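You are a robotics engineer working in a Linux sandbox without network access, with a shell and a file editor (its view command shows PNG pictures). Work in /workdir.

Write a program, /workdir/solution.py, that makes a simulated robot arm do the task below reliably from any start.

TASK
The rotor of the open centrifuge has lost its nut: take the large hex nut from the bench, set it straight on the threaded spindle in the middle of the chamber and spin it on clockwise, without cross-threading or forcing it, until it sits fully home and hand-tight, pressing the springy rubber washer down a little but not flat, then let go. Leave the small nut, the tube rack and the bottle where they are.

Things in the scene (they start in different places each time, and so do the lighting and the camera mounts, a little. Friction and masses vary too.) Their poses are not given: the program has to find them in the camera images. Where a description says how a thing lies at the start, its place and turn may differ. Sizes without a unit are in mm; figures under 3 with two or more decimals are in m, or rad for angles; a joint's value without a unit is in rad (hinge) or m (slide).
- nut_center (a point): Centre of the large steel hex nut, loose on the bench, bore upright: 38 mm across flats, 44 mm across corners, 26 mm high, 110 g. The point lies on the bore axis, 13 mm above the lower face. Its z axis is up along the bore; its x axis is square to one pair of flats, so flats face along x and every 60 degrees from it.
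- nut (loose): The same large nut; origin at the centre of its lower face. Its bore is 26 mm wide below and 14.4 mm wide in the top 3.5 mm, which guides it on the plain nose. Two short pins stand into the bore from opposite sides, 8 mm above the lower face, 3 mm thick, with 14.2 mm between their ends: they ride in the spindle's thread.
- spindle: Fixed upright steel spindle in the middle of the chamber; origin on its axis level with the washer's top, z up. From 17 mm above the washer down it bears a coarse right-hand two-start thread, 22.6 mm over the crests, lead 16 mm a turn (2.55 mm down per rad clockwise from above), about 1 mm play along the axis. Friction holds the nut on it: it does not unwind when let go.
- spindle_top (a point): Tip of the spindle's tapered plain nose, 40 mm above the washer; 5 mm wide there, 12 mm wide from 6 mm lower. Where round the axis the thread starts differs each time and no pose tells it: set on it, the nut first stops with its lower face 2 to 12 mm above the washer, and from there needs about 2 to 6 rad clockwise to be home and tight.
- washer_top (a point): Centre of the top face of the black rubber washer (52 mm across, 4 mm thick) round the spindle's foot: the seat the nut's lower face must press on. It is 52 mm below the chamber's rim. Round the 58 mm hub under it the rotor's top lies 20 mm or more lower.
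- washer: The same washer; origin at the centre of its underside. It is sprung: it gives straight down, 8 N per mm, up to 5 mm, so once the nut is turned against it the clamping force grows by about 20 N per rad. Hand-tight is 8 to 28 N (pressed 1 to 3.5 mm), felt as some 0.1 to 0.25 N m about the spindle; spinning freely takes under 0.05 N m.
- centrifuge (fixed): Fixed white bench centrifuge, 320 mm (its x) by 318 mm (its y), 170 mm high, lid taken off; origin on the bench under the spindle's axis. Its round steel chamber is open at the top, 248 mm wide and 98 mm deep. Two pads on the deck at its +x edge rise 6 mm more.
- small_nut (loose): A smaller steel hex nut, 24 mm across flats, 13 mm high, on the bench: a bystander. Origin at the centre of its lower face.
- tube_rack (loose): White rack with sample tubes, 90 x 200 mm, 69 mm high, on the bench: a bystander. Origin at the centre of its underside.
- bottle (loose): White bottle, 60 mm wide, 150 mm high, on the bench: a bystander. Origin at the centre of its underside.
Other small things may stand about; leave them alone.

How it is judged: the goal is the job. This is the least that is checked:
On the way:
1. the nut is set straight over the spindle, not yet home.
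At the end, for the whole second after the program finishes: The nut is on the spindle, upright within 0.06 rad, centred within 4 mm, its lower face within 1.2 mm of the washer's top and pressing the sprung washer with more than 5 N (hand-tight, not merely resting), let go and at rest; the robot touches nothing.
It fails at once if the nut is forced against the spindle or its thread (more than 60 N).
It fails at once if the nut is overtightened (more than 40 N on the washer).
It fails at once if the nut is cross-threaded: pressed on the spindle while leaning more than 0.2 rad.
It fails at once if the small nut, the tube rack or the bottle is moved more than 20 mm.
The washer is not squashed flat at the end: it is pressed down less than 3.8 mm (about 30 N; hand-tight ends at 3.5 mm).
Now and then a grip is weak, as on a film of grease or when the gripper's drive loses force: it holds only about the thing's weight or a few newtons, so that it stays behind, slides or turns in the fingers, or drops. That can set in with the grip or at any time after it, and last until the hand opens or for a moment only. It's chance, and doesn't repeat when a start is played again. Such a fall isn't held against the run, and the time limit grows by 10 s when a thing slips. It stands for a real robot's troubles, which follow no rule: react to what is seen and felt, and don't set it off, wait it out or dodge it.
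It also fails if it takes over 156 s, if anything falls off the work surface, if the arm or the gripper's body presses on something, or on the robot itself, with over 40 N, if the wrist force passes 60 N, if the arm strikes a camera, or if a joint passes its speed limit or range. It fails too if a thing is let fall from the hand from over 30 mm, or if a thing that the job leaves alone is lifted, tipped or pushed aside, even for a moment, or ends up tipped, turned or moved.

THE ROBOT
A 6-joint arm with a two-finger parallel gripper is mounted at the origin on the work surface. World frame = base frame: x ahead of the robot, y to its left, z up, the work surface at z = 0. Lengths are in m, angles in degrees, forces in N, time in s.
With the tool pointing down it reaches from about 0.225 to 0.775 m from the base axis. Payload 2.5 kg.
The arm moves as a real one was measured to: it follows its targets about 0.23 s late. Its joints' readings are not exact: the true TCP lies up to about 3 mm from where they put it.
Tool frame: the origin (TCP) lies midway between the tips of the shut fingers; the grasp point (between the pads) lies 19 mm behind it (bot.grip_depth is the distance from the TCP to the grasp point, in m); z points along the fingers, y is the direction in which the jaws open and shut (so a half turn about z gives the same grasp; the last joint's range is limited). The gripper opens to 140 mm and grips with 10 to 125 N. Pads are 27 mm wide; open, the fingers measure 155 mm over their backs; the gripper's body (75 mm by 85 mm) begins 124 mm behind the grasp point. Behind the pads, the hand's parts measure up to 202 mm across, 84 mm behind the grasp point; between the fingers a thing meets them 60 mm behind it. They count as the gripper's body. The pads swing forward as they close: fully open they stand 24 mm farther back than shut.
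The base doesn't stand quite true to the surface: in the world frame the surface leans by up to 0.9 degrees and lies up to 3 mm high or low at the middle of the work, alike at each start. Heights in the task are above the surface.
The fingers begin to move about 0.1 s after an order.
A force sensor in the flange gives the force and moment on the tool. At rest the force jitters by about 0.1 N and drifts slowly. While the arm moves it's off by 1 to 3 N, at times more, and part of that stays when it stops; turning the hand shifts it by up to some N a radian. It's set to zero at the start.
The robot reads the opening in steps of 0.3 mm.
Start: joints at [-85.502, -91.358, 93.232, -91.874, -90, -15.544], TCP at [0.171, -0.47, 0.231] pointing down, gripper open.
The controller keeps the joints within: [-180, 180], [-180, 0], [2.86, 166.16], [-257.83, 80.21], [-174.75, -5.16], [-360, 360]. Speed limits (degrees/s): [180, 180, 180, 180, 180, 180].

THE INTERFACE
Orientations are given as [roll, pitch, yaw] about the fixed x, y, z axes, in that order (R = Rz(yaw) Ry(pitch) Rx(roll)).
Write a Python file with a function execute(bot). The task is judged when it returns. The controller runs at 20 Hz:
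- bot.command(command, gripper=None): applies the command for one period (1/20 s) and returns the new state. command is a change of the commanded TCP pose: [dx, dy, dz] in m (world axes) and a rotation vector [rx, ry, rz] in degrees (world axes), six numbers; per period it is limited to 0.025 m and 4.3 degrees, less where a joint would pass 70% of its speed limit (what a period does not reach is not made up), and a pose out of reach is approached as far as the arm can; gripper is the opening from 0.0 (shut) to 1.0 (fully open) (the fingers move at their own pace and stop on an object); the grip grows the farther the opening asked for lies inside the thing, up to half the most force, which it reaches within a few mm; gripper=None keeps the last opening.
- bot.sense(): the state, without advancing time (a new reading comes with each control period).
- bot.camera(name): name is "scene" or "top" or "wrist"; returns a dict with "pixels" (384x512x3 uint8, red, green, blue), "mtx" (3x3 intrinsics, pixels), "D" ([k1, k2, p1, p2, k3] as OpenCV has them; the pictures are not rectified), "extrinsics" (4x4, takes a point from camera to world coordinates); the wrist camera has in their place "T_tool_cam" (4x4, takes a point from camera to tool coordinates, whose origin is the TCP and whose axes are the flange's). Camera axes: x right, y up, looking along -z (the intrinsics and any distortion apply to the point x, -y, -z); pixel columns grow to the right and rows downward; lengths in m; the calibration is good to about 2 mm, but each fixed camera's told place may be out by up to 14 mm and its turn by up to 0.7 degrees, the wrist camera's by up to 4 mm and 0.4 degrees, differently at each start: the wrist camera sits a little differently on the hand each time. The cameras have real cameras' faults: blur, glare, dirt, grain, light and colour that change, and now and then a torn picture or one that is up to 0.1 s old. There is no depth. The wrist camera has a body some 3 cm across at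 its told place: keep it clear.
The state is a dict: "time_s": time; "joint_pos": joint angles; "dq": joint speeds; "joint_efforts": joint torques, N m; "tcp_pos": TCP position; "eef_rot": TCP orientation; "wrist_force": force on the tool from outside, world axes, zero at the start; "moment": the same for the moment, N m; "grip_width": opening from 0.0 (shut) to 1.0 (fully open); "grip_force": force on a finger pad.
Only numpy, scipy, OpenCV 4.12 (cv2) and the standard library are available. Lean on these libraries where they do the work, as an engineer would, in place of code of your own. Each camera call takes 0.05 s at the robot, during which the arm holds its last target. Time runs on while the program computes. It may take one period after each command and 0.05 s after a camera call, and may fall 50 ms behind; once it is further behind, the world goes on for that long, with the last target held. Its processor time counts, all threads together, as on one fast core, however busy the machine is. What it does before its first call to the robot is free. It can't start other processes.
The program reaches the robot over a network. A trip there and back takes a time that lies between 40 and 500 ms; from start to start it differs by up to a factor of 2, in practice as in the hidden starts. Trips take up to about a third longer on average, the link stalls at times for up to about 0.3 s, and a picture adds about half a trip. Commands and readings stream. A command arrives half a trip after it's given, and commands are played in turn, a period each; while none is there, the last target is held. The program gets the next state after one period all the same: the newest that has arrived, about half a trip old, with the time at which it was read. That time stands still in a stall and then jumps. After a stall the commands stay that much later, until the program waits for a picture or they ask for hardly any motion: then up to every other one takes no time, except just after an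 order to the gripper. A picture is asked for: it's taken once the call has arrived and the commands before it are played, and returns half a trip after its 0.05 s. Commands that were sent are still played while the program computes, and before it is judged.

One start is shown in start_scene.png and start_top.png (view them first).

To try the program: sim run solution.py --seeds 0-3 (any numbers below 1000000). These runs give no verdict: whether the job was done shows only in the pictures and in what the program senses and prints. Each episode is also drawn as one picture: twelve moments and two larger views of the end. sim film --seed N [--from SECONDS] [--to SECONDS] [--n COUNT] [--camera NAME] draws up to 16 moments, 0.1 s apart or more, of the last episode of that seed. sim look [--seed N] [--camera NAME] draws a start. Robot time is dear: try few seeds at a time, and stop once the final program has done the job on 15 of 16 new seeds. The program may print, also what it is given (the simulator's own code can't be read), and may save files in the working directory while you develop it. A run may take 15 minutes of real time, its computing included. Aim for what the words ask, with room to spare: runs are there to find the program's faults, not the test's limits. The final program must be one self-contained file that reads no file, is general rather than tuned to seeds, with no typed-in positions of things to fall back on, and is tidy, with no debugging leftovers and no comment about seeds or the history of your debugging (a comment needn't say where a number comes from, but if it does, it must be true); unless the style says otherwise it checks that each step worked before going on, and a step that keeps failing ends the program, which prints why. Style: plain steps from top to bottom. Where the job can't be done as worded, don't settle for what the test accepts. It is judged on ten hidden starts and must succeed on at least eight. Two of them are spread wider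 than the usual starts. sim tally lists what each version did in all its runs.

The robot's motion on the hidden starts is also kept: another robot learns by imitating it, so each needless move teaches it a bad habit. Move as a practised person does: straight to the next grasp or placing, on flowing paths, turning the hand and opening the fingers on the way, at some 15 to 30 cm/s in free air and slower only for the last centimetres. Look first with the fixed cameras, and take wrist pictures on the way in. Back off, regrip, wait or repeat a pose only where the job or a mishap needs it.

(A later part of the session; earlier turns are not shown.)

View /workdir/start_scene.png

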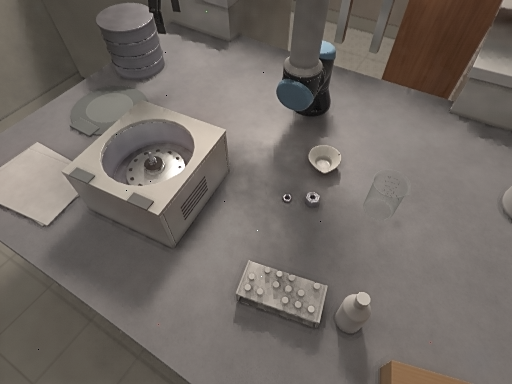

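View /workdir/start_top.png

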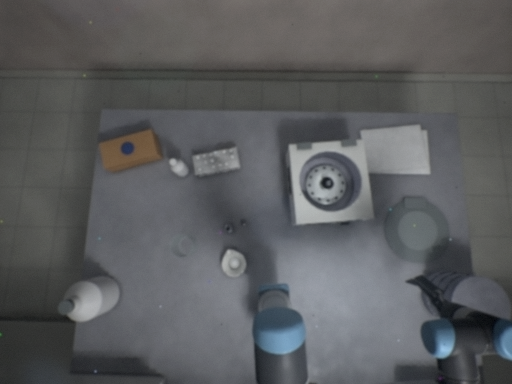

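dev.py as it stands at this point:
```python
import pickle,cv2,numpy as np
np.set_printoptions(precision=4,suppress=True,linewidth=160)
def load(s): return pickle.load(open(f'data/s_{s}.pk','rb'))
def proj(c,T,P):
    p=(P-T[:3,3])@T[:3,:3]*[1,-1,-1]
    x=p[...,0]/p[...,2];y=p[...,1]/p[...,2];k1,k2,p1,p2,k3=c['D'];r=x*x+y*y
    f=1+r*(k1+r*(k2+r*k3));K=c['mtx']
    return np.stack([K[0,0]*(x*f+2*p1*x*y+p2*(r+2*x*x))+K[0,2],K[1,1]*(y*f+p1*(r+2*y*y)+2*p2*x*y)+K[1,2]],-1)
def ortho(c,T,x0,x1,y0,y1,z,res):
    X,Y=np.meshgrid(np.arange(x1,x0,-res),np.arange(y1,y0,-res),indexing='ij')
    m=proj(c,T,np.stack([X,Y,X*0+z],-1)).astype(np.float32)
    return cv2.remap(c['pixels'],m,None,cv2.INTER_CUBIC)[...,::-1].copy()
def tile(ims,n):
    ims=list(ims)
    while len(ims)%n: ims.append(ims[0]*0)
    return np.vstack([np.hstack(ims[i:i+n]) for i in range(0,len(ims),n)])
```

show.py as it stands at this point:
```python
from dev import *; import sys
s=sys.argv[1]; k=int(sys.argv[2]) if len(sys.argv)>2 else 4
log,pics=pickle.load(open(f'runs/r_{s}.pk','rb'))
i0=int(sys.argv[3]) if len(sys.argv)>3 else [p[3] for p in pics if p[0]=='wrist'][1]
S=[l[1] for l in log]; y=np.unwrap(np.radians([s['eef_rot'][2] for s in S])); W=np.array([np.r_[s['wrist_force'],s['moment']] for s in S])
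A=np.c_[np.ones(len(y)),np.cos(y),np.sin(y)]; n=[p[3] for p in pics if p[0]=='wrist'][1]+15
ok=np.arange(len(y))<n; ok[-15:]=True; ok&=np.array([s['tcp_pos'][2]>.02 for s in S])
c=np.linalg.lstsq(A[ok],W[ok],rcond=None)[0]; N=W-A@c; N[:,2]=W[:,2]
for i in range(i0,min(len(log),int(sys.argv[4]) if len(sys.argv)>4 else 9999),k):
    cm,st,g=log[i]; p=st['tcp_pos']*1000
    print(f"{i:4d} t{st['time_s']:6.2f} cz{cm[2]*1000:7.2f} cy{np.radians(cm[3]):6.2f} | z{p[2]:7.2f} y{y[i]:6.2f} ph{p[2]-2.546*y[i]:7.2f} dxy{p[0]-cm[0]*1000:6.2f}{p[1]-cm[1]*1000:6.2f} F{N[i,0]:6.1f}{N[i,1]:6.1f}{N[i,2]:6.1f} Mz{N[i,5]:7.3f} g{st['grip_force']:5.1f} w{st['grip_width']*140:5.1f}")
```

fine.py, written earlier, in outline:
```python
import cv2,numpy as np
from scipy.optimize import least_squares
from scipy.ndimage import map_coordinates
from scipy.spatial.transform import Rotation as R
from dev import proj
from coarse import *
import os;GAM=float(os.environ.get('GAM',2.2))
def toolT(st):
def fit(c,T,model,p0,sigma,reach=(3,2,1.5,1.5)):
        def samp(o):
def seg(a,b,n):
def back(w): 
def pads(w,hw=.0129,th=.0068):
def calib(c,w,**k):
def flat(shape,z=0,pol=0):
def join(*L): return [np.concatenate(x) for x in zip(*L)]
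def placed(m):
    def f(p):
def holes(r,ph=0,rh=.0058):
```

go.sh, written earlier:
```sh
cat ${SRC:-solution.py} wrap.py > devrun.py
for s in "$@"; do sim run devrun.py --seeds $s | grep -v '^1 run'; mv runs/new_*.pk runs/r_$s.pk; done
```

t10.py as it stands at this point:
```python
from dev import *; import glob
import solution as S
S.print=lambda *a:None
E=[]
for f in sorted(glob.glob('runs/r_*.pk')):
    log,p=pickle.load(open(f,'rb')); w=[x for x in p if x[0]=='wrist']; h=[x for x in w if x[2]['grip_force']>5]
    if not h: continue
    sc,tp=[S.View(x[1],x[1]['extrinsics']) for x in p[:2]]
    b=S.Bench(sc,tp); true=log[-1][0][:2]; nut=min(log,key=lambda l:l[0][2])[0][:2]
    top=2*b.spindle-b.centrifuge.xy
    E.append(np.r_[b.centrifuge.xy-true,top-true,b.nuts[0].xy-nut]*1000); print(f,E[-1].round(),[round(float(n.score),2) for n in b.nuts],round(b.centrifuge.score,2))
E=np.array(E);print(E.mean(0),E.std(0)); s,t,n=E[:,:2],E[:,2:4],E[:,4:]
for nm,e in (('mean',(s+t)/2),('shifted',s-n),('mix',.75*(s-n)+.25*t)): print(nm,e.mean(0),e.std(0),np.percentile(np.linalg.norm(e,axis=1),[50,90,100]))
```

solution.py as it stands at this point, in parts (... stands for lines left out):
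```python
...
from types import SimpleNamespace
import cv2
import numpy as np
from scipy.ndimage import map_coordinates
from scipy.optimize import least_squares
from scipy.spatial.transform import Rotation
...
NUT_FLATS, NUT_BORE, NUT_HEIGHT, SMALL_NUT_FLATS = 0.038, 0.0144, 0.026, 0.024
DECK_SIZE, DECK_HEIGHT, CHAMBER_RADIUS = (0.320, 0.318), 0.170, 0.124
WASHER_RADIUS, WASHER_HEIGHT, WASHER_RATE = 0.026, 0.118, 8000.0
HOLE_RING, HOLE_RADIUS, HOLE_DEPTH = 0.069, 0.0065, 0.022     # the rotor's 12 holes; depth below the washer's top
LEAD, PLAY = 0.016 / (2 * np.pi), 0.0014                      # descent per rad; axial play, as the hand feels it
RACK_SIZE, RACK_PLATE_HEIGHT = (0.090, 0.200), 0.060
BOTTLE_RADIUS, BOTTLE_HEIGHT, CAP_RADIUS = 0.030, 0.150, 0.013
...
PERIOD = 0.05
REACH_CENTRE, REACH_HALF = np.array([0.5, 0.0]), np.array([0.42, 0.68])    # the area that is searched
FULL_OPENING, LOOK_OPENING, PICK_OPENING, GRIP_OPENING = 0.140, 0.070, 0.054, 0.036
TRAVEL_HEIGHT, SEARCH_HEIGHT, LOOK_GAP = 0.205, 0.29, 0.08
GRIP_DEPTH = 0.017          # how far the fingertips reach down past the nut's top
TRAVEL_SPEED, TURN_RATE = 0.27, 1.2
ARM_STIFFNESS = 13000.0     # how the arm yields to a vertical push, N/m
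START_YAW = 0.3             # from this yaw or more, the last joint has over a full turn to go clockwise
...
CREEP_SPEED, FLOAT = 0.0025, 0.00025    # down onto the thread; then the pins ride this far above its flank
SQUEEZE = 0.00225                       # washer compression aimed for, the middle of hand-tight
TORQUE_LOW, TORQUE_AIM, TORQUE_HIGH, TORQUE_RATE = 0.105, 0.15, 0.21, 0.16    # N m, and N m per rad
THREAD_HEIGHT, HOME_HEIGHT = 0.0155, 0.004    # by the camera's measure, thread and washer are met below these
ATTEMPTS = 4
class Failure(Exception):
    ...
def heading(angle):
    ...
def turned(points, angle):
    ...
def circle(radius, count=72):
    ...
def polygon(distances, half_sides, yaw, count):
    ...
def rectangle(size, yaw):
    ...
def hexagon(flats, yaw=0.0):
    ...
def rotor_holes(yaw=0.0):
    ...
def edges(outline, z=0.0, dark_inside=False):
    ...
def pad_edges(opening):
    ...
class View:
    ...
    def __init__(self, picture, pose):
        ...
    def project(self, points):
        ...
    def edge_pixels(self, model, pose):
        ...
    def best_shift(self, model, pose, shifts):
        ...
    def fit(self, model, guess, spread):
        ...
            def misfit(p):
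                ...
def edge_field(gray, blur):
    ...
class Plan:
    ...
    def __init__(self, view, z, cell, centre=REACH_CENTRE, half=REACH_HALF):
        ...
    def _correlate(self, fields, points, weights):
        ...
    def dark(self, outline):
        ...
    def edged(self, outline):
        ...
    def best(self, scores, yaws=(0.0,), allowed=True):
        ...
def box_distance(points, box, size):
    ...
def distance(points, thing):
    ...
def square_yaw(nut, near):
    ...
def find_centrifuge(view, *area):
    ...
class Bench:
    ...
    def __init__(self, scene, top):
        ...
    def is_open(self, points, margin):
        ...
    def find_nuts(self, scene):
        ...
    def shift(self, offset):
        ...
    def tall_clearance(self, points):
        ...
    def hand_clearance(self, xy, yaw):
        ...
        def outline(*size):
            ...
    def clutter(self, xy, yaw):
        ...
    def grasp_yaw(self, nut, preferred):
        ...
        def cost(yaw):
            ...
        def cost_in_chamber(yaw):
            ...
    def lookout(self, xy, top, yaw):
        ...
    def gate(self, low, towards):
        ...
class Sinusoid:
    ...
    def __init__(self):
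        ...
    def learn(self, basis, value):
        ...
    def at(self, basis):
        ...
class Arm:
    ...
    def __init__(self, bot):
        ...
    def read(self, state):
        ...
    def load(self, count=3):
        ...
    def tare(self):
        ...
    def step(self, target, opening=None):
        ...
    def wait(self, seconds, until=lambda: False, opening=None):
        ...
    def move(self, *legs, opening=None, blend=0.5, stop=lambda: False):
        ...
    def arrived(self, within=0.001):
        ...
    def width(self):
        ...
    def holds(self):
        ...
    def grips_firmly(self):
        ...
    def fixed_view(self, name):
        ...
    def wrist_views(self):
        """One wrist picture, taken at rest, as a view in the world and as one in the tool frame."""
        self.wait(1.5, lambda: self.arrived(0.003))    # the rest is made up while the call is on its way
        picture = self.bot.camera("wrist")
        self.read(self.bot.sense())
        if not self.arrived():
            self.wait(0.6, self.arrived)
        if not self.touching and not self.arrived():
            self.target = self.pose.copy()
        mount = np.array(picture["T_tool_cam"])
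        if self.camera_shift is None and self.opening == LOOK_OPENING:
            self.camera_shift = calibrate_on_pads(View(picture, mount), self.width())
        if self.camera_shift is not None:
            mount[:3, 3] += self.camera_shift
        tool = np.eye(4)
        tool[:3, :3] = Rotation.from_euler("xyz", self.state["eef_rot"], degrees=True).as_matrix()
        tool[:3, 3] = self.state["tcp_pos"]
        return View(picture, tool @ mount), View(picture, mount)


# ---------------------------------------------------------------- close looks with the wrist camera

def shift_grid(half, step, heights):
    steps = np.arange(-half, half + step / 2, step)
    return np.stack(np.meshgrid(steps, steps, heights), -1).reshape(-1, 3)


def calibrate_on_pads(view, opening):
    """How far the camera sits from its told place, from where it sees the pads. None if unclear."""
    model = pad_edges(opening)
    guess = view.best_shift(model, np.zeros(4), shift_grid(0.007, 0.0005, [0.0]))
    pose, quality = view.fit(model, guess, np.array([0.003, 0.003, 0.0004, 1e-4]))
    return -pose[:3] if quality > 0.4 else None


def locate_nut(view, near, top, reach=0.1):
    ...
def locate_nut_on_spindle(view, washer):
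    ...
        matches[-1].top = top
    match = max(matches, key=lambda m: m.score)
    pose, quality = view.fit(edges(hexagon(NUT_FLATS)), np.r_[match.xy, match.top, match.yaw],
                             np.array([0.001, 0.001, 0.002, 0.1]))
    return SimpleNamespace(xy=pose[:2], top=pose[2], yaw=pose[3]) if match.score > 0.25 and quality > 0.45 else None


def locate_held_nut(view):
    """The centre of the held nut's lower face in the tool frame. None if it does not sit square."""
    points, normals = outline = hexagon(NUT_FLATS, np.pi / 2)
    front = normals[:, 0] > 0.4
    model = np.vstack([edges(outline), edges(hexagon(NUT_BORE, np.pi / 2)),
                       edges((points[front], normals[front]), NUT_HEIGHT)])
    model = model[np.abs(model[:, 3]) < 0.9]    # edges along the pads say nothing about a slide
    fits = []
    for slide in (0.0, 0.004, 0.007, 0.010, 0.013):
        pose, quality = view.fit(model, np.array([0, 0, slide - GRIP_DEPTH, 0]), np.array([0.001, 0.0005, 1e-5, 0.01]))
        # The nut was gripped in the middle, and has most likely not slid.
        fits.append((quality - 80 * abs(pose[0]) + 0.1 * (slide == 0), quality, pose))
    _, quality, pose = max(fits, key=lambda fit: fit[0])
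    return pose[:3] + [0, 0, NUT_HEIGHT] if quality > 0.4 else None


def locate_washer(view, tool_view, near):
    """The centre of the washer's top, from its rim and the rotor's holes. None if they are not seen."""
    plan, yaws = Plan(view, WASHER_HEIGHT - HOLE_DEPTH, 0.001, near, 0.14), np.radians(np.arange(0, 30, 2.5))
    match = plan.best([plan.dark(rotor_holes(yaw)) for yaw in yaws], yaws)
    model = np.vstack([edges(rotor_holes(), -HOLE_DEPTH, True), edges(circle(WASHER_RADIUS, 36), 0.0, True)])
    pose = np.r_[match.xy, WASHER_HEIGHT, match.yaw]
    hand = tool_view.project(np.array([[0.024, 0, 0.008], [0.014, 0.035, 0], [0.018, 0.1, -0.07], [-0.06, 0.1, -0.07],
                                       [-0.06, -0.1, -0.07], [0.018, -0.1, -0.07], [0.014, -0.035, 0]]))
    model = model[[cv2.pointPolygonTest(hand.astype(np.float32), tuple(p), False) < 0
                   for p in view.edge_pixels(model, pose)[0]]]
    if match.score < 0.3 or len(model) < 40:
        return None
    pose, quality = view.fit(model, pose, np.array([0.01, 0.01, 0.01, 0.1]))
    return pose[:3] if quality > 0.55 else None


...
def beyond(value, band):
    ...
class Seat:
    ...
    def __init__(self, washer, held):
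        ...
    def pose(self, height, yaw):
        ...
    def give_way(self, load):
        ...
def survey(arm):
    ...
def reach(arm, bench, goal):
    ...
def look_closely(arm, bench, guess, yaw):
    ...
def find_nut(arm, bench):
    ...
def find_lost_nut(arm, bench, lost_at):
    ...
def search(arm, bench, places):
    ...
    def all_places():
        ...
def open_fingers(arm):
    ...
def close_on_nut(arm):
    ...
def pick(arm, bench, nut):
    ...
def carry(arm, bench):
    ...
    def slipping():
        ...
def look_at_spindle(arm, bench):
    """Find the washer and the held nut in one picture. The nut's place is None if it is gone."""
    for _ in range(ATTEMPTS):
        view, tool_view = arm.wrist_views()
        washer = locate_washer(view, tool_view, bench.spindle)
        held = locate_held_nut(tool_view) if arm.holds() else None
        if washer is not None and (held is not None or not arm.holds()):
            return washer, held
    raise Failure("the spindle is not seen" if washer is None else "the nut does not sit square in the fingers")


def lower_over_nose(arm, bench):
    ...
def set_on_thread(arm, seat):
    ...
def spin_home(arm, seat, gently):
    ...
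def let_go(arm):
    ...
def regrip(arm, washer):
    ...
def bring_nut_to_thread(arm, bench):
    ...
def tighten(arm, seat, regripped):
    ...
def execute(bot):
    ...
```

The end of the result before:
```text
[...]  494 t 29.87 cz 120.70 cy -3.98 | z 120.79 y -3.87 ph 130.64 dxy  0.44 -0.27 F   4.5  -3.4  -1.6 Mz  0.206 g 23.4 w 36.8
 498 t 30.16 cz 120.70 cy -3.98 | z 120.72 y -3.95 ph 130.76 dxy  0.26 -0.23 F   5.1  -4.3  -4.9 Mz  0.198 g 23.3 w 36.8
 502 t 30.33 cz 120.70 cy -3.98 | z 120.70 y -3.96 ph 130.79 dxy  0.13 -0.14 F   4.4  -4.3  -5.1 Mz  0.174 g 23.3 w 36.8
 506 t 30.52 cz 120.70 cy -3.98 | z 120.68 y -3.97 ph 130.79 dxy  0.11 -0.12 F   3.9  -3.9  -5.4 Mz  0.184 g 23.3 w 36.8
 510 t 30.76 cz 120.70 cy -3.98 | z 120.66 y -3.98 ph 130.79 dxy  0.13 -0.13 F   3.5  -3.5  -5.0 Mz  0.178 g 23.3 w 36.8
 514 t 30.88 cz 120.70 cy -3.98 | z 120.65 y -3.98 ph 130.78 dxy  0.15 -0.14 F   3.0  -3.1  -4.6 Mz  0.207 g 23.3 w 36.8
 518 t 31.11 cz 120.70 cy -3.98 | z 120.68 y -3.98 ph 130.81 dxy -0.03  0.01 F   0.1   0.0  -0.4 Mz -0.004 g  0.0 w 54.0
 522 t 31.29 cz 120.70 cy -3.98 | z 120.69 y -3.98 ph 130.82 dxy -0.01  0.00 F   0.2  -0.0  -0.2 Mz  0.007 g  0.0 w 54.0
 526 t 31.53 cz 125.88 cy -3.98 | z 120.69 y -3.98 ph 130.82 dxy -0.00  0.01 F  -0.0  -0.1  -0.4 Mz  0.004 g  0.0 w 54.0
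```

```bash
cd /workdir; python3 -c "
from dev import *
log,p=pickle.load(open('runs/r_206.pk','rb'))
cv2.imwrite('a.png',tile([cv2.resize(x[1]['pixels'][130:290,140:320,::-1],None,fx=4.5,fy=4.5,interpolation=cv2.INTER_CUBIC) for x in p[2:4]],2))"
cat > t11.py <<'E'
from dev import *; import glob
src=open('dbg_solution.py').read()
for v,(a,b) in enumerate([('x','x'),("np.array([0.001, 0.0005, 1e-5, 0.01])","np.array([0.001, 0.0003, 1e-5, 1e-4])")]):
  G={}; exec(src.replace(a,b),G); out=[]; G['print']=lambda *a: out.append(a) if a[0]=='DBG held' else None
  names=[]
  for f in sorted(glob.glob('runs/r_*.pk')):
    log,p=pickle.load(open(f,'rb')); w=[x for x in p if x[0]=='wrist']; h=[x for x in w if x[2]['grip_force']>5]
    if not h: continue
    m=np.array(w[0][1]['T_tool_cam']); m[:3,3]+=G['calibrate_on_pads'](G['View'](w[0][1],m),.07); G['locate_held_nut'](G['View'](h[0][1],m)); names.append(f[7:-3])
  A=np.array([np.r_[o[1],o[2]] for o in out]); print(A.mean(0),A.std(0),np.sort(A[:,4])[:6],[(n,a) for n,a in zip(names,A) if a[2]>-16 or n=='206'])
E
python3 t11.py
```

View /workdir/a.png

```text
[  0.0882  -0.1235 -16.7941  -4.3941   0.6915] [0.5138 0.3181 1.1827 9.8716 0.08  ] [0.48 0.55 0.57 0.59 0.59 0.61] [('0', array([ -0.1 ,  -0.5 , -10.  ,  -7.4 ,   0.74])), ('206', array([ -0.  ,  -0.4 , -17.  , -41.5 ,   0.48]))]
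[  0.0912  -0.1206 -16.7941   0.       0.6885] [0.5198 0.3206 1.1827 0.     0.0785] [0.48 0.55 0.57 0.6  0.61 0.62] [('0', array([ -0.1 ,  -0.5 , -10.  ,  -0.  ,   0.73])), ('206', array([  0.1 ,  -0.3 , -17.  ,  -0.  ,   0.48]))]
```

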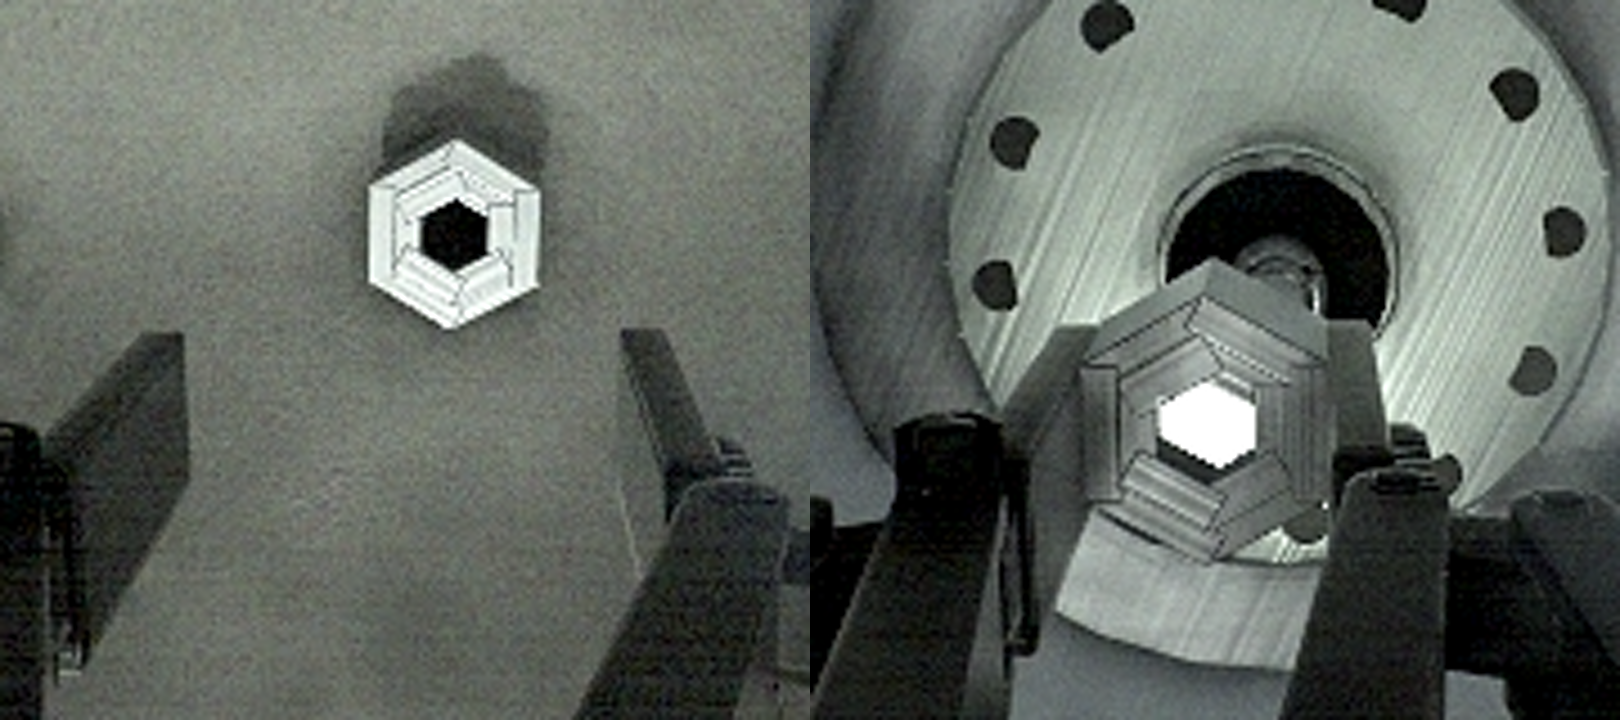

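```bash
cd /workdir; sed -i 's/np.array(\[0.001, 0.0005, 1e-5, 0.01\])/np.array([0.001, 0.0003, 1e-5, 1e-4])/; s/\[0, 0, NUT_HEIGHT\] if quality > 0.4 else/[0, 0, NUT_HEIGHT] if quality > 0.33 else/' solution.py dbg_solution.py; python3 - <<'E'
s=open('solution.py').read()
a='''def shift_grid(half, step, heights):
    steps = np.arange(-half, half + step / 2, step)
    return np.stack(np.meshgrid(steps, steps, heights), -1).reshape(-1, 3)


'''
assert a in s; s=s.replace(a,'')
s=s.replace('''    model = pad_edges(opening)
    guess = view.best_shift(model, np.zeros(4), shift_grid(0.007, 0.0005, [0.0]))
''','''    model, steps = pad_edges(opening), np.linspace(-0.007, 0.007, 29)
    guess = view.best_shift(model, np.zeros(4), np.array([[x, y, 0] for x in steps for y in steps]))
''')
s=s.replace("    hand = tool_view.project(","    # Leave out what the hand and the nut in it hide.\n    hand = tool_view.project(")
open('solution.py','w').write(s)
E
sim run solution.py --seeds 300-307 | grep -v -e "printed:" -e drawn | cut -c1-170;  sim run solution.py --seeds 308-315 | grep -v -e "printed:" -e drawn | cut -c1-170; sim tally | tail -4; ls -t pics | head -16
```

```text
seed 300: ran (32.19 s, 1.8 s of it while the program computed)
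  peaks (forces smoothed over 0.04 s; joint_speed as a share of its limit): {'wrist_N': 13.39, 'joint_speed': 0.34}
    The nut is home and hand-tight: 0.12 N m.
seed 301: ran (32.32 s, 1.8 s of it while the program computed)
  peaks (forces smoothed over 0.04 s; joint_speed as a share of its limit): {'wrist_N': 13.38, 'joint_speed': 0.34}
    The nut is home and hand-tight: 0.14 N m.
seed 302: ran (36.46 s, 1.85 s of it while the program computed)
  peaks (forces smoothed over 0.04 s; joint_speed as a share of its limit): {'wrist_N': 11.97, 'joint_speed': 0.29}
    The nut is home and hand-tight: 0.24 N m.
seed 303: ran (33.47 s, 1.81 s of it while the program computed)
  peaks (forces smoothed over 0.04 s; joint_speed as a share of its limit): {'wrist_N': 11.96, 'joint_speed': 0.36}
    The nut is home and hand-tight: 0.11 N m.
seed 304: ran (30.97 s, 1.78 s of it while the program computed)
  peaks (forces smoothed over 0.04 s; joint_speed as a share of its limit): {'wrist_N': 17.31, 'joint_speed': 0.34}
    The nut is home and hand-tight: 0.16 N m.
seed 305: ran (35.23 s, 1.73 s of it while the program computed)
  peaks (forces smoothed over 0.04 s; joint_speed as a share of its limit): {'wrist_N': 20.72, 'joint_speed': 0.33}
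    The nut is home and hand-tight: 0.17 N m.
seed 306: ran (36.17 s, 1.75 s of it while the program computed)
  peaks (forces smoothed over 0.04 s; joint_speed as a share of its limit): {'wrist_N': 17.2, 'joint_speed': 0.34}
    The nut is home and hand-tight: 0.14 N m.
seed 307: ran (32.76 s, 1.77 s of it while the program computed)
  peaks (forces smoothed over 0.04 s; joint_speed as a share of its limit): {'wrist_N': 17.11, 'joint_speed': 0.47}
    The nut is home and hand-tight: 0.13 N m.
8 run
seed 308: ran (33.57 s, 1.77 s of it while the program computed)
  peaks (forces smoothed over 0.04 s; joint_speed as a share of its limit): {'wrist_N': 12.99, 'joint_speed': 0.34}
    The nut is home and hand-tight: 0.20 N m.
seed 309: ran (31.1 s, 1.8 s of it while the program computed)
  peaks (forces smoothed over 0.04 s; joint_speed as a share of its limit): {'wrist_N': 14.28, 'joint_speed': 0.34}
    The nut is home and hand-tight: 0.12 N m.
seed 310: ran (33.64 s, 1.82 s of it while the program computed)
  peaks (forces smoothed over 0.04 s; joint_speed as a share of its limit): {'wrist_N': 18.73, 'joint_speed': 0.38}
    The nut is home and hand-tight: 0.15 N m.
seed 311: ran (35.17 s, 1.82 s of it while the program computed)
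  peaks (forces smoothed over 0.04 s; joint_speed as a share of its limit): {'wrist_N': 16.05, 'joint_speed': 0.34}
    The nut is home and hand-tight: 0.14 N m.
seed 312: ran (36.08 s, 1.73 s of it while the program computed)
  peaks (forces smoothed over 0.04 s; joint_speed as a share of its limit): {'wrist_N': 17.39, 'joint_speed': 0.34}
    The nut is home and hand-tight: 0.12 N m.
seed 313: ran (34.29 s, 1.74 s of it while the program computed)
  peaks (forces smoothed over 0.04 s; joint_speed as a share of its limit): {'wrist_N': 14.95, 'joint_speed': 0.34}
    The nut is home and hand-tight: 0.14 N m.
seed 314: ran (32.54 s, 1.77 s of it while the program computed)
  peaks (forces smoothed over 0.04 s; joint_speed as a share of its limit): {'wrist_N': 20.95, 'joint_speed': 0.34}
    The nut is home and hand-tight: 0.13 N m.
seed 315: ran (34.08 s, 1.84 s of it while the program computed)
  peaks (forces smoothed over 0.04 s; joint_speed as a share of its limit): {'wrist_N': 11.52, 'joint_speed': 0.34}
    The nut is home and hand-tight: 0.15 N m.
8 run
version 11, devrun.py: 1 runs, on seeds 20; peak wrist force 13 N, highest fall 0 mm, largest shift of a thing to be left alone 0 mm
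version 12, solution.py: 8 runs, on seeds 200-207; peak wrist force 20 N, highest fall 0 mm, largest shift of a thing to be left alone 0 mm
version 13, devrun.py: 2 runs, on seeds 200,206; peak wrist force 20 N, highest fall 0 mm, largest shift of a thing to be left alone 0 mm
version 14, solution.py as it stands: 16 runs, on seeds 300-315; peak wrist force 21 N, highest fall 0 mm, largest shift of a thing to be left alone 0 mm
film_97_315.png
film_97_314.png
film_97_313.png
film_97_312.png
film_97_311.png
film_97_310.png
film_97_309.png
film_97_308.png
film_89_307.png
film_89_306.png
film_89_305.png
film_89_304.png
film_89_303.png
film_89_302.png
film_89_301.png
film_89_300.png
```

```bash
cd /workdir; python3 -c "
from dev import *; import glob
o=[cv2.resize(cv2.imread(glob.glob(f'pics/film_*_{s}.png')[0])[800:1020,170:410],None,fx=1.6,fy=1.6) for s in range(300,316)]
cv2.imwrite('a.png',tile(o,4))"; bash go.sh 302 | grep -v drawn; n=$(python3 -c "import pickle;print(len(pickle.load(open('runs/r_302.pk','rb'))[0]))"); python3 show.py 302 4 $((n-125)) $((n-20)) | cut -c1-130; sim tally | cut -c1-190
```

View /workdir/a.png

```text
seed 302: ran (32.11 s, 1.82 s of it while the program computed)
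  peaks (forces smoothed over 0.04 s; joint_speed as a share of its limit): {'wrist_N': 13.96, 'joint_speed': 0.33}
  printed:
    The nut is home and hand-tight: 0.16 N m.
 386 t 24.14 cz 128.40 cy -0.75 | z 129.93 y -0.10 ph 130.19 dxy -0.78 -1.16 F  -0.4  -0.1  -0.8 Mz -0.007 g 22.8 w 36.8
 390 t 24.33 cz 127.94 cy -0.93 | z 129.45 y -0.29 ph 130.20 dxy -0.96 -0.99 F  -0.3   0.0  -0.8 Mz  0.006 g 22.8 w 36.8
 394 t 24.52 cz 127.50 cy -1.10 | z 128.99 y -0.47 ph 130.19 dxy -1.12 -0.81 F  -0.5  -0.1  -1.3 Mz -0.006 g 22.8 w 36.8
 398 t 24.73 cz 127.01 cy -1.29 | z 128.61 y -0.62 ph 130.19 dxy -1.32 -0.64 F  -0.0  -0.3  -1.0 Mz -0.006 g 22.8 w 36.8
 402 t 24.91 cz 126.62 cy -1.45 | z 128.28 y -0.75 ph 130.20 dxy -1.46 -0.49 F  -0.4   0.5  -1.2 Mz  0.008 g 22.8 w 36.8
 406 t 25.09 cz 126.29 cy -1.58 | z 127.90 y -0.90 ph 130.20 dxy -1.47 -0.28 F   0.0   0.2  -1.2 Mz -0.003 g 22.8 w 36.8
 410 t 25.32 cz 125.96 cy -1.71 | z 127.39 y -1.10 ph 130.20 dxy -1.36 -0.04 F   0.6   0.6  -0.3 Mz -0.003 g 22.8 w 36.8
 414 t 25.52 cz 125.63 cy -1.84 | z 126.91 y -1.29 ph 130.20 dxy -1.23  0.16 F   0.4  -0.2  -1.0 Mz -0.000 g 22.8 w 36.8
 418 t 25.69 cz 125.30 cy -1.97 | z 126.59 y -1.42 ph 130.20 dxy -1.20  0.31 F  -0.0  -0.4  -1.1 Mz -0.008 g 22.8 w 36.8
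 422 t 25.87 cz 124.97 cy -2.10 | z 126.29 y -1.54 ph 130.21 dxy -1.18  0.47 F  -0.1   0.9  -1.0 Mz  0.002 g 22.8 w 36.8
 426 t 26.13 cz 124.63 cy -2.23 | z 125.99 y -1.71 ph 130.35 dxy -0.96  0.65 F  -1.0   1.2   1.4 Mz  0.021 g 23.0 w 36.8
 430 t 26.34 cz 124.30 cy -2.36 | z 125.77 y -1.85 ph 130.48 dxy -0.81  0.75 F  -1.1   1.5   2.1 Mz  0.028 g 23.1 w 36.8
 434 t 26.53 cz 123.97 cy -2.49 | z 125.57 y -1.97 ph 130.60 dxy -0.66  0.83 F  -1.3   1.4   3.7 Mz  0.034 g 23.2 w 36.8
 438 t 26.62 cz 123.81 cy -2.62 | z 125.49 y -2.03 ph 130.66 dxy -0.65  0.99 F  -0.7   1.1   4.0 Mz  0.031 g 23.3 w 36.8
 442 t 26.93 cz 123.70 cy -2.75 | z 125.16 y -2.23 ph 130.85 dxy -0.26  0.93 F  -0.6   1.1   6.5 Mz  0.049 g 23.4 w 36.8
 446 t 27.10 cz 123.67 cy -2.85 | z 124.99 y -2.34 ph 130.94 dxy -0.09  0.94 F  -0.4   1.4   6.8 Mz  0.049 g 23.5 w 36.8
 450 t 27.29 cz 123.78 cy -2.89 | z 124.77 y -2.46 ph 131.03 dxy  0.10  0.79 F  -1.4   1.5   7.8 Mz  0.079 g 23.5 w 36.8
 454 t 27.48 cz 123.96 cy -2.90 | z 124.59 y -2.58 ph 131.16 dxy  0.26  0.59 F   0.6   0.8   6.9 Mz  0.100 g 23.4 w 36.8
 458 t 27.71 cz 124.05 cy -2.91 | z 124.35 y -2.73 ph 131.29 dxy  0.31  0.29 F   0.6   0.5   4.9 Mz  0.112 g 23.4 w 36.8
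 462 t 27.89 cz 124.04 cy -2.91 | z 124.23 y -2.82 ph 131.40 dxy  0.33  0.10 F   0.3   0.0   5.0 Mz  0.125 g 23.3 w 36.8
 466 t 28.12 cz 124.04 cy -2.91 | z 124.21 y -2.88 ph 131.53 dxy  0.35 -0.02 F   1.0  -0.1   2.5 Mz  0.158 g 23.1 w 36.8
 470 t 28.32 cz 124.04 cy -2.91 | z 124.23 y -2.90 ph 131.61 dxy  0.33 -0.05 F   2.2  -0.5   0.7 Mz  0.168 g 23.0 w 36.8
 474 t 28.54 cz 124.04 cy -2.91 | z 124.23 y -2.91 ph 131.63 dxy  0.30 -0.07 F   2.1  -0.6   0.8 Mz  0.142 g 22.9 w 36.8
 478 t 28.72 cz 124.04 cy -2.91 | z 124.22 y -2.91 ph 131.63 dxy  0.30 -0.07 F   2.2  -0.4   0.4 Mz  0.149 g 22.9 w 36.8
 482 t 28.90 cz 124.04 cy -2.91 | z 124.02 y -2.91 ph 131.44 dxy -0.00 -0.00 F   0.0   0.1   0.2 Mz  0.004 g  0.0 w 52.9
 486 t 29.00 cz 124.04 cy -2.91 | z 124.04 y -2.91 ph 131.46 dxy -0.00 -0.00 F   0.1  -0.1   0.2 Mz -0.008 g  0.0 w 54.0
 490 t 29.34 cz 129.21 cy -2.91 | z 124.03 y -2.91 ph 131.45 dxy -0.00  0.01 F  -0.1  -0.1   0.2 Mz -0.003 g  0.0 w 54.0
versions 1-3: 32 runs
version 4, devrun.py: 1 runs, on seeds 3; peak wrist force 14 N, highest fall 0 mm, largest shift of a thing to be left alone 0 mm
version 5, devrun.py: 4 runs, on seeds 0-2,4; peak wrist force 18 N, highest fall 0 mm, largest shift of a thing to be left alone 0 mm
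version 6, devrun.py: 6 runs, on seeds 5,7,9,12,15,23; peak wrist force 28 N, highest fall 0 mm, largest shift of a thing to be left alone 0 mm
version 7, devrun.py: 6 runs, on seeds 7-11,23; peak wrist force 21 N, highest fall 0 mm, largest shift of a thing to be left alone 0 mm
version 8, devrun.py: 13 runs, on seeds 13-14,16,100-109; peak wrist force 16 N, highest fall 145 mm, largest shift of a thing to be left alone 0 mm
version 9, devrun.py: 4 runs, on seeds 17-19,21; peak wrist force 19 N, highest fall 22 mm, largest shift of a thing to be left alone 0 mm
version 10, devrun.py: 4 runs, on seeds 6,14,20,22; peak wrist force 16 N, highest fall 45 mm, largest shift of a thing to be left alone 0 mm
version 11, devrun.py: 1 runs, on seeds 20; peak wrist force 13 N, highest fall 0 mm, largest shift of a thing to be left alone 0 mm
version 12, solution.py: 8 runs, on seeds 200-207; peak wrist force 20 N, highest fall 0 mm, largest shift of a thing to be left alone 0 mm
version 13, devrun.py: 2 runs, on seeds 200,206; peak wrist force 20 N, highest fall 0 mm, largest shift of a thing to be left alone 0 mm
version 14, solution.py as it stands: 16 runs, on seeds 300-315; peak wrist force 21 N, highest fall 0 mm, largest shift of a thing to be left alone 0 mm
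version 15, devrun.py: 1 runs, on seeds 302; peak wrist force 14 N, highest fall 0 mm, largest shift of a thing to be left alone 0 mm
```

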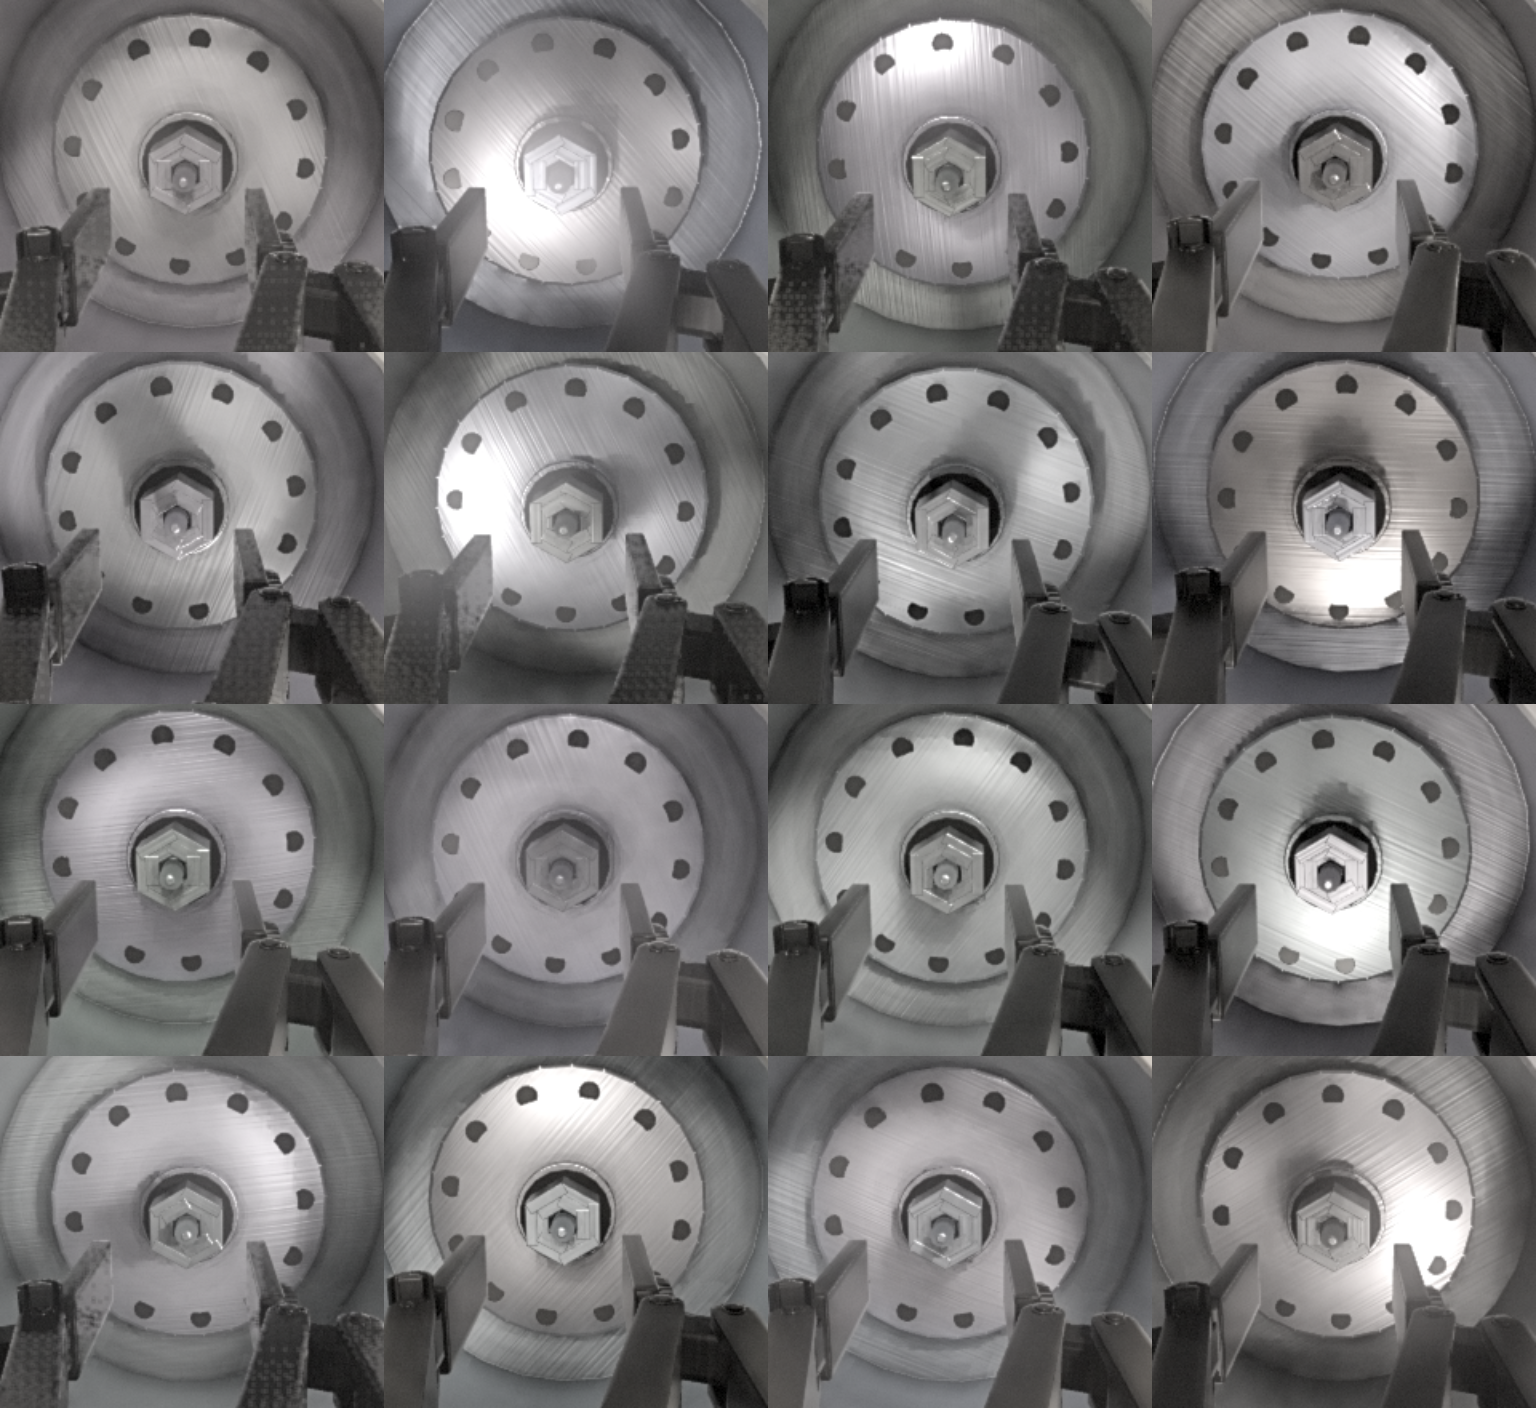

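```bash
cd /workdir; cat > t12.py <<'E'
from dev import *; from fine import toolT
import dbg_solution as S
log,p=pickle.load(open('runs/r_302.pk','rb')); w=[x for x in p if x[0]=='wrist']
m=np.array(w[0][1]['T_tool_cam']); m[:3,3]+=S.calibrate_on_pads(S.View(w[0][1],m),.07)
n=S.locate_nut(S.View(w[0][1],toolT(w[0][2])@m),w[0][2]['tcp_pos'][:2],.026); print(w[0][2]['tcp_pos'],w[0][2]['eef_rot'],min(log,key=lambda l:l[0][2])[0])
v=S.View(w[1][1],m); S.locate_held_nut(v); S.locate_washer(S.View(w[1][1],toolT(w[1][2])@m),v,w[1][2]['tcp_pos'][:2])
cv2.imwrite('a.png',tile([cv2.resize(x[1]['pixels'][130:290,140:320,::-1],None,fx=4.5,fy=4.5,interpolation=cv2.INTER_CUBIC) for x in w[:2]],2))
E
python3 t12.py; python3 show.py 302 4 105 150 | cut -c1-130
```

View /workdir/a.png

```text
DBG pads [-3.57  1.26  0.57] 0.87
DBG nut [405.8 259.4  16.8 857.7] 1.82 0.85
[0.4066 0.2646 0.106 ] [179.9998   0.0005  20.0001] [ 0.4059  0.2594  0.0001 19.1457]
DBG held [  2.2   0.3 -17.   -0. ] 0.57
DBG washer [ 597.6 -125.7  116.2   18.6] [ 3. -2.] 0.55 0.97 101
 105 t  9.03 cz  25.22 cy  0.33 | z 105.65 y  0.35 ph 104.76 dxy  0.76  5.12 F   0.2  -0.3   0.5 Mz  0.001 g  0.0 w 54.0
 109 t  9.23 cz   8.12 cy  0.33 | z  97.41 y  0.35 ph  96.53 dxy  0.77  3.98 F   0.3  -0.6   0.7 Mz  0.000 g  0.0 w 54.0
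 113 t  9.35 cz   0.45 cy  0.33 | z  85.47 y  0.34 ph  84.60 dxy  0.70  2.55 F  -0.0  -0.4   0.1 Mz  0.003 g  0.0 w 54.0
 117 t  9.63 cz   0.06 cy  0.33 | z  46.43 y  0.34 ph  45.57 dxy  0.46  0.44 F  -0.0  -0.3   1.0 Mz  0.006 g  0.0 w 54.0
 121 t  9.73 cz   0.06 cy  0.33 | z  33.90 y  0.33 ph  33.05 dxy  0.37  0.24 F   0.5   0.1  -0.4 Mz -0.000 g  0.0 w 54.0
 125 t 10.01 cz   0.06 cy  0.33 | z   9.30 y  0.33 ph   8.45 dxy  0.07  0.03 F  -0.3  -0.1   0.1 Mz -0.011 g  0.0 w 54.0
 129 t 10.26 cz   0.06 cy  0.33 | z   1.44 y  0.33 ph   0.59 dxy -0.03 -0.01 F   0.1   0.2   0.2 Mz -0.006 g  0.0 w 54.0
 133 t 10.42 cz   0.06 cy  0.33 | z   0.42 y  0.33 ph  -0.43 dxy -0.02 -0.00 F  -0.0  -0.1  -0.1 Mz  0.001 g  0.0 w 54.0
 137 t 10.57 cz   0.06 cy  0.33 | z   0.34 y  0.33 ph  -0.51 dxy  0.18  0.06 F  -0.1  -0.1   3.0 Mz -0.005 g 24.8 w 36.8
 141 t 10.86 cz   2.61 cy  0.33 | z   0.33 y  0.33 ph  -0.52 dxy  0.20  0.07 F  -1.1  -0.5   4.7 Mz  0.000 g 25.0 w 36.8
 145 t 11.05 cz  20.08 cy  0.33 | z   0.33 y  0.33 ph  -0.52 dxy  0.21  0.07 F  -1.1  -0.6   5.0 Mz -0.007 g 25.0 w 36.8
 149 t 11.24 cz  54.96 cy  0.33 | z   0.33 y  0.33 ph  -0.52 dxy -0.04  0.57 F  -1.0  -0.7   4.8 Mz -0.016 g 25.0 w 36.8
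```

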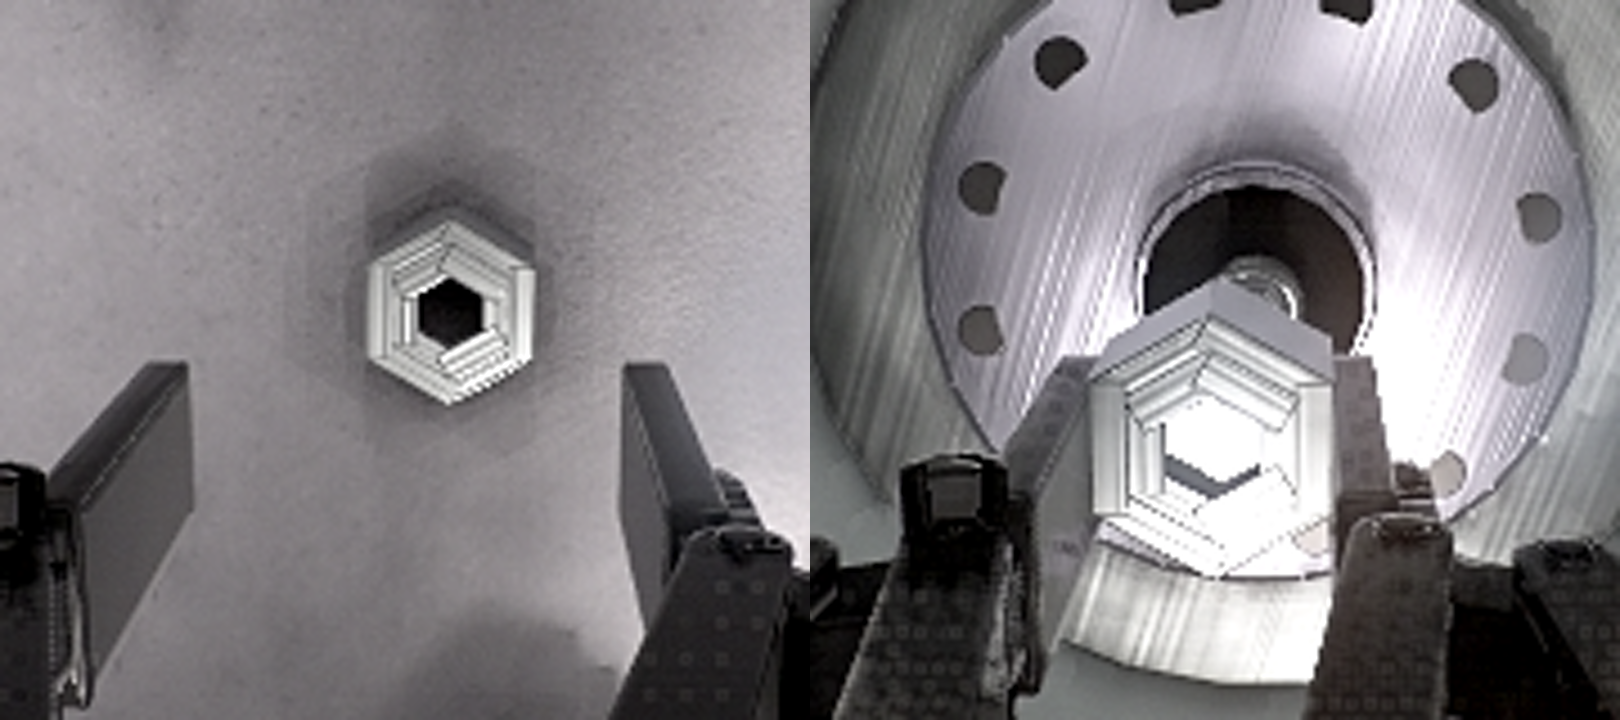

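```bash
cd /workdir; rm -rf data d2 runs __pycache__ t[0-9]*.py probe*.py dev.py devrun.py coarse.py coarse.pk fine.py hack.py dbg_solution.py wrap.py show.py go.sh fault.txt seed.txt a.png b.png m0.png m1.png scene_o.png top_o.png; ls; grep -ciE "seed|debug|DBG|open\(" solution.py; sim tally | grep "as it stands"
```

```text
pics
solution.py
start_scene.png
start_top.png
3
version 14, solution.py as it stands: 16 runs, on seeds 300-315; peak wrist force 21 N, highest fall 0 mm, largest shift of a thing to be left alone 0 mm
```

```bash
cd /workdir; grep -niE "seed|debug|DBG|open\(" solution.py
```

```text
254:        self.bottle = plan.best(body - plan.dark(circle(CAP_RADIUS)), allowed=self.is_open(plan.xy, 0.025))
261:    def is_open(self, points, margin):
272:        allowed = self.is_open(plan.xy, 0.012) & (np.linalg.norm(plan.xy, axis=-1) > 0.22)
```

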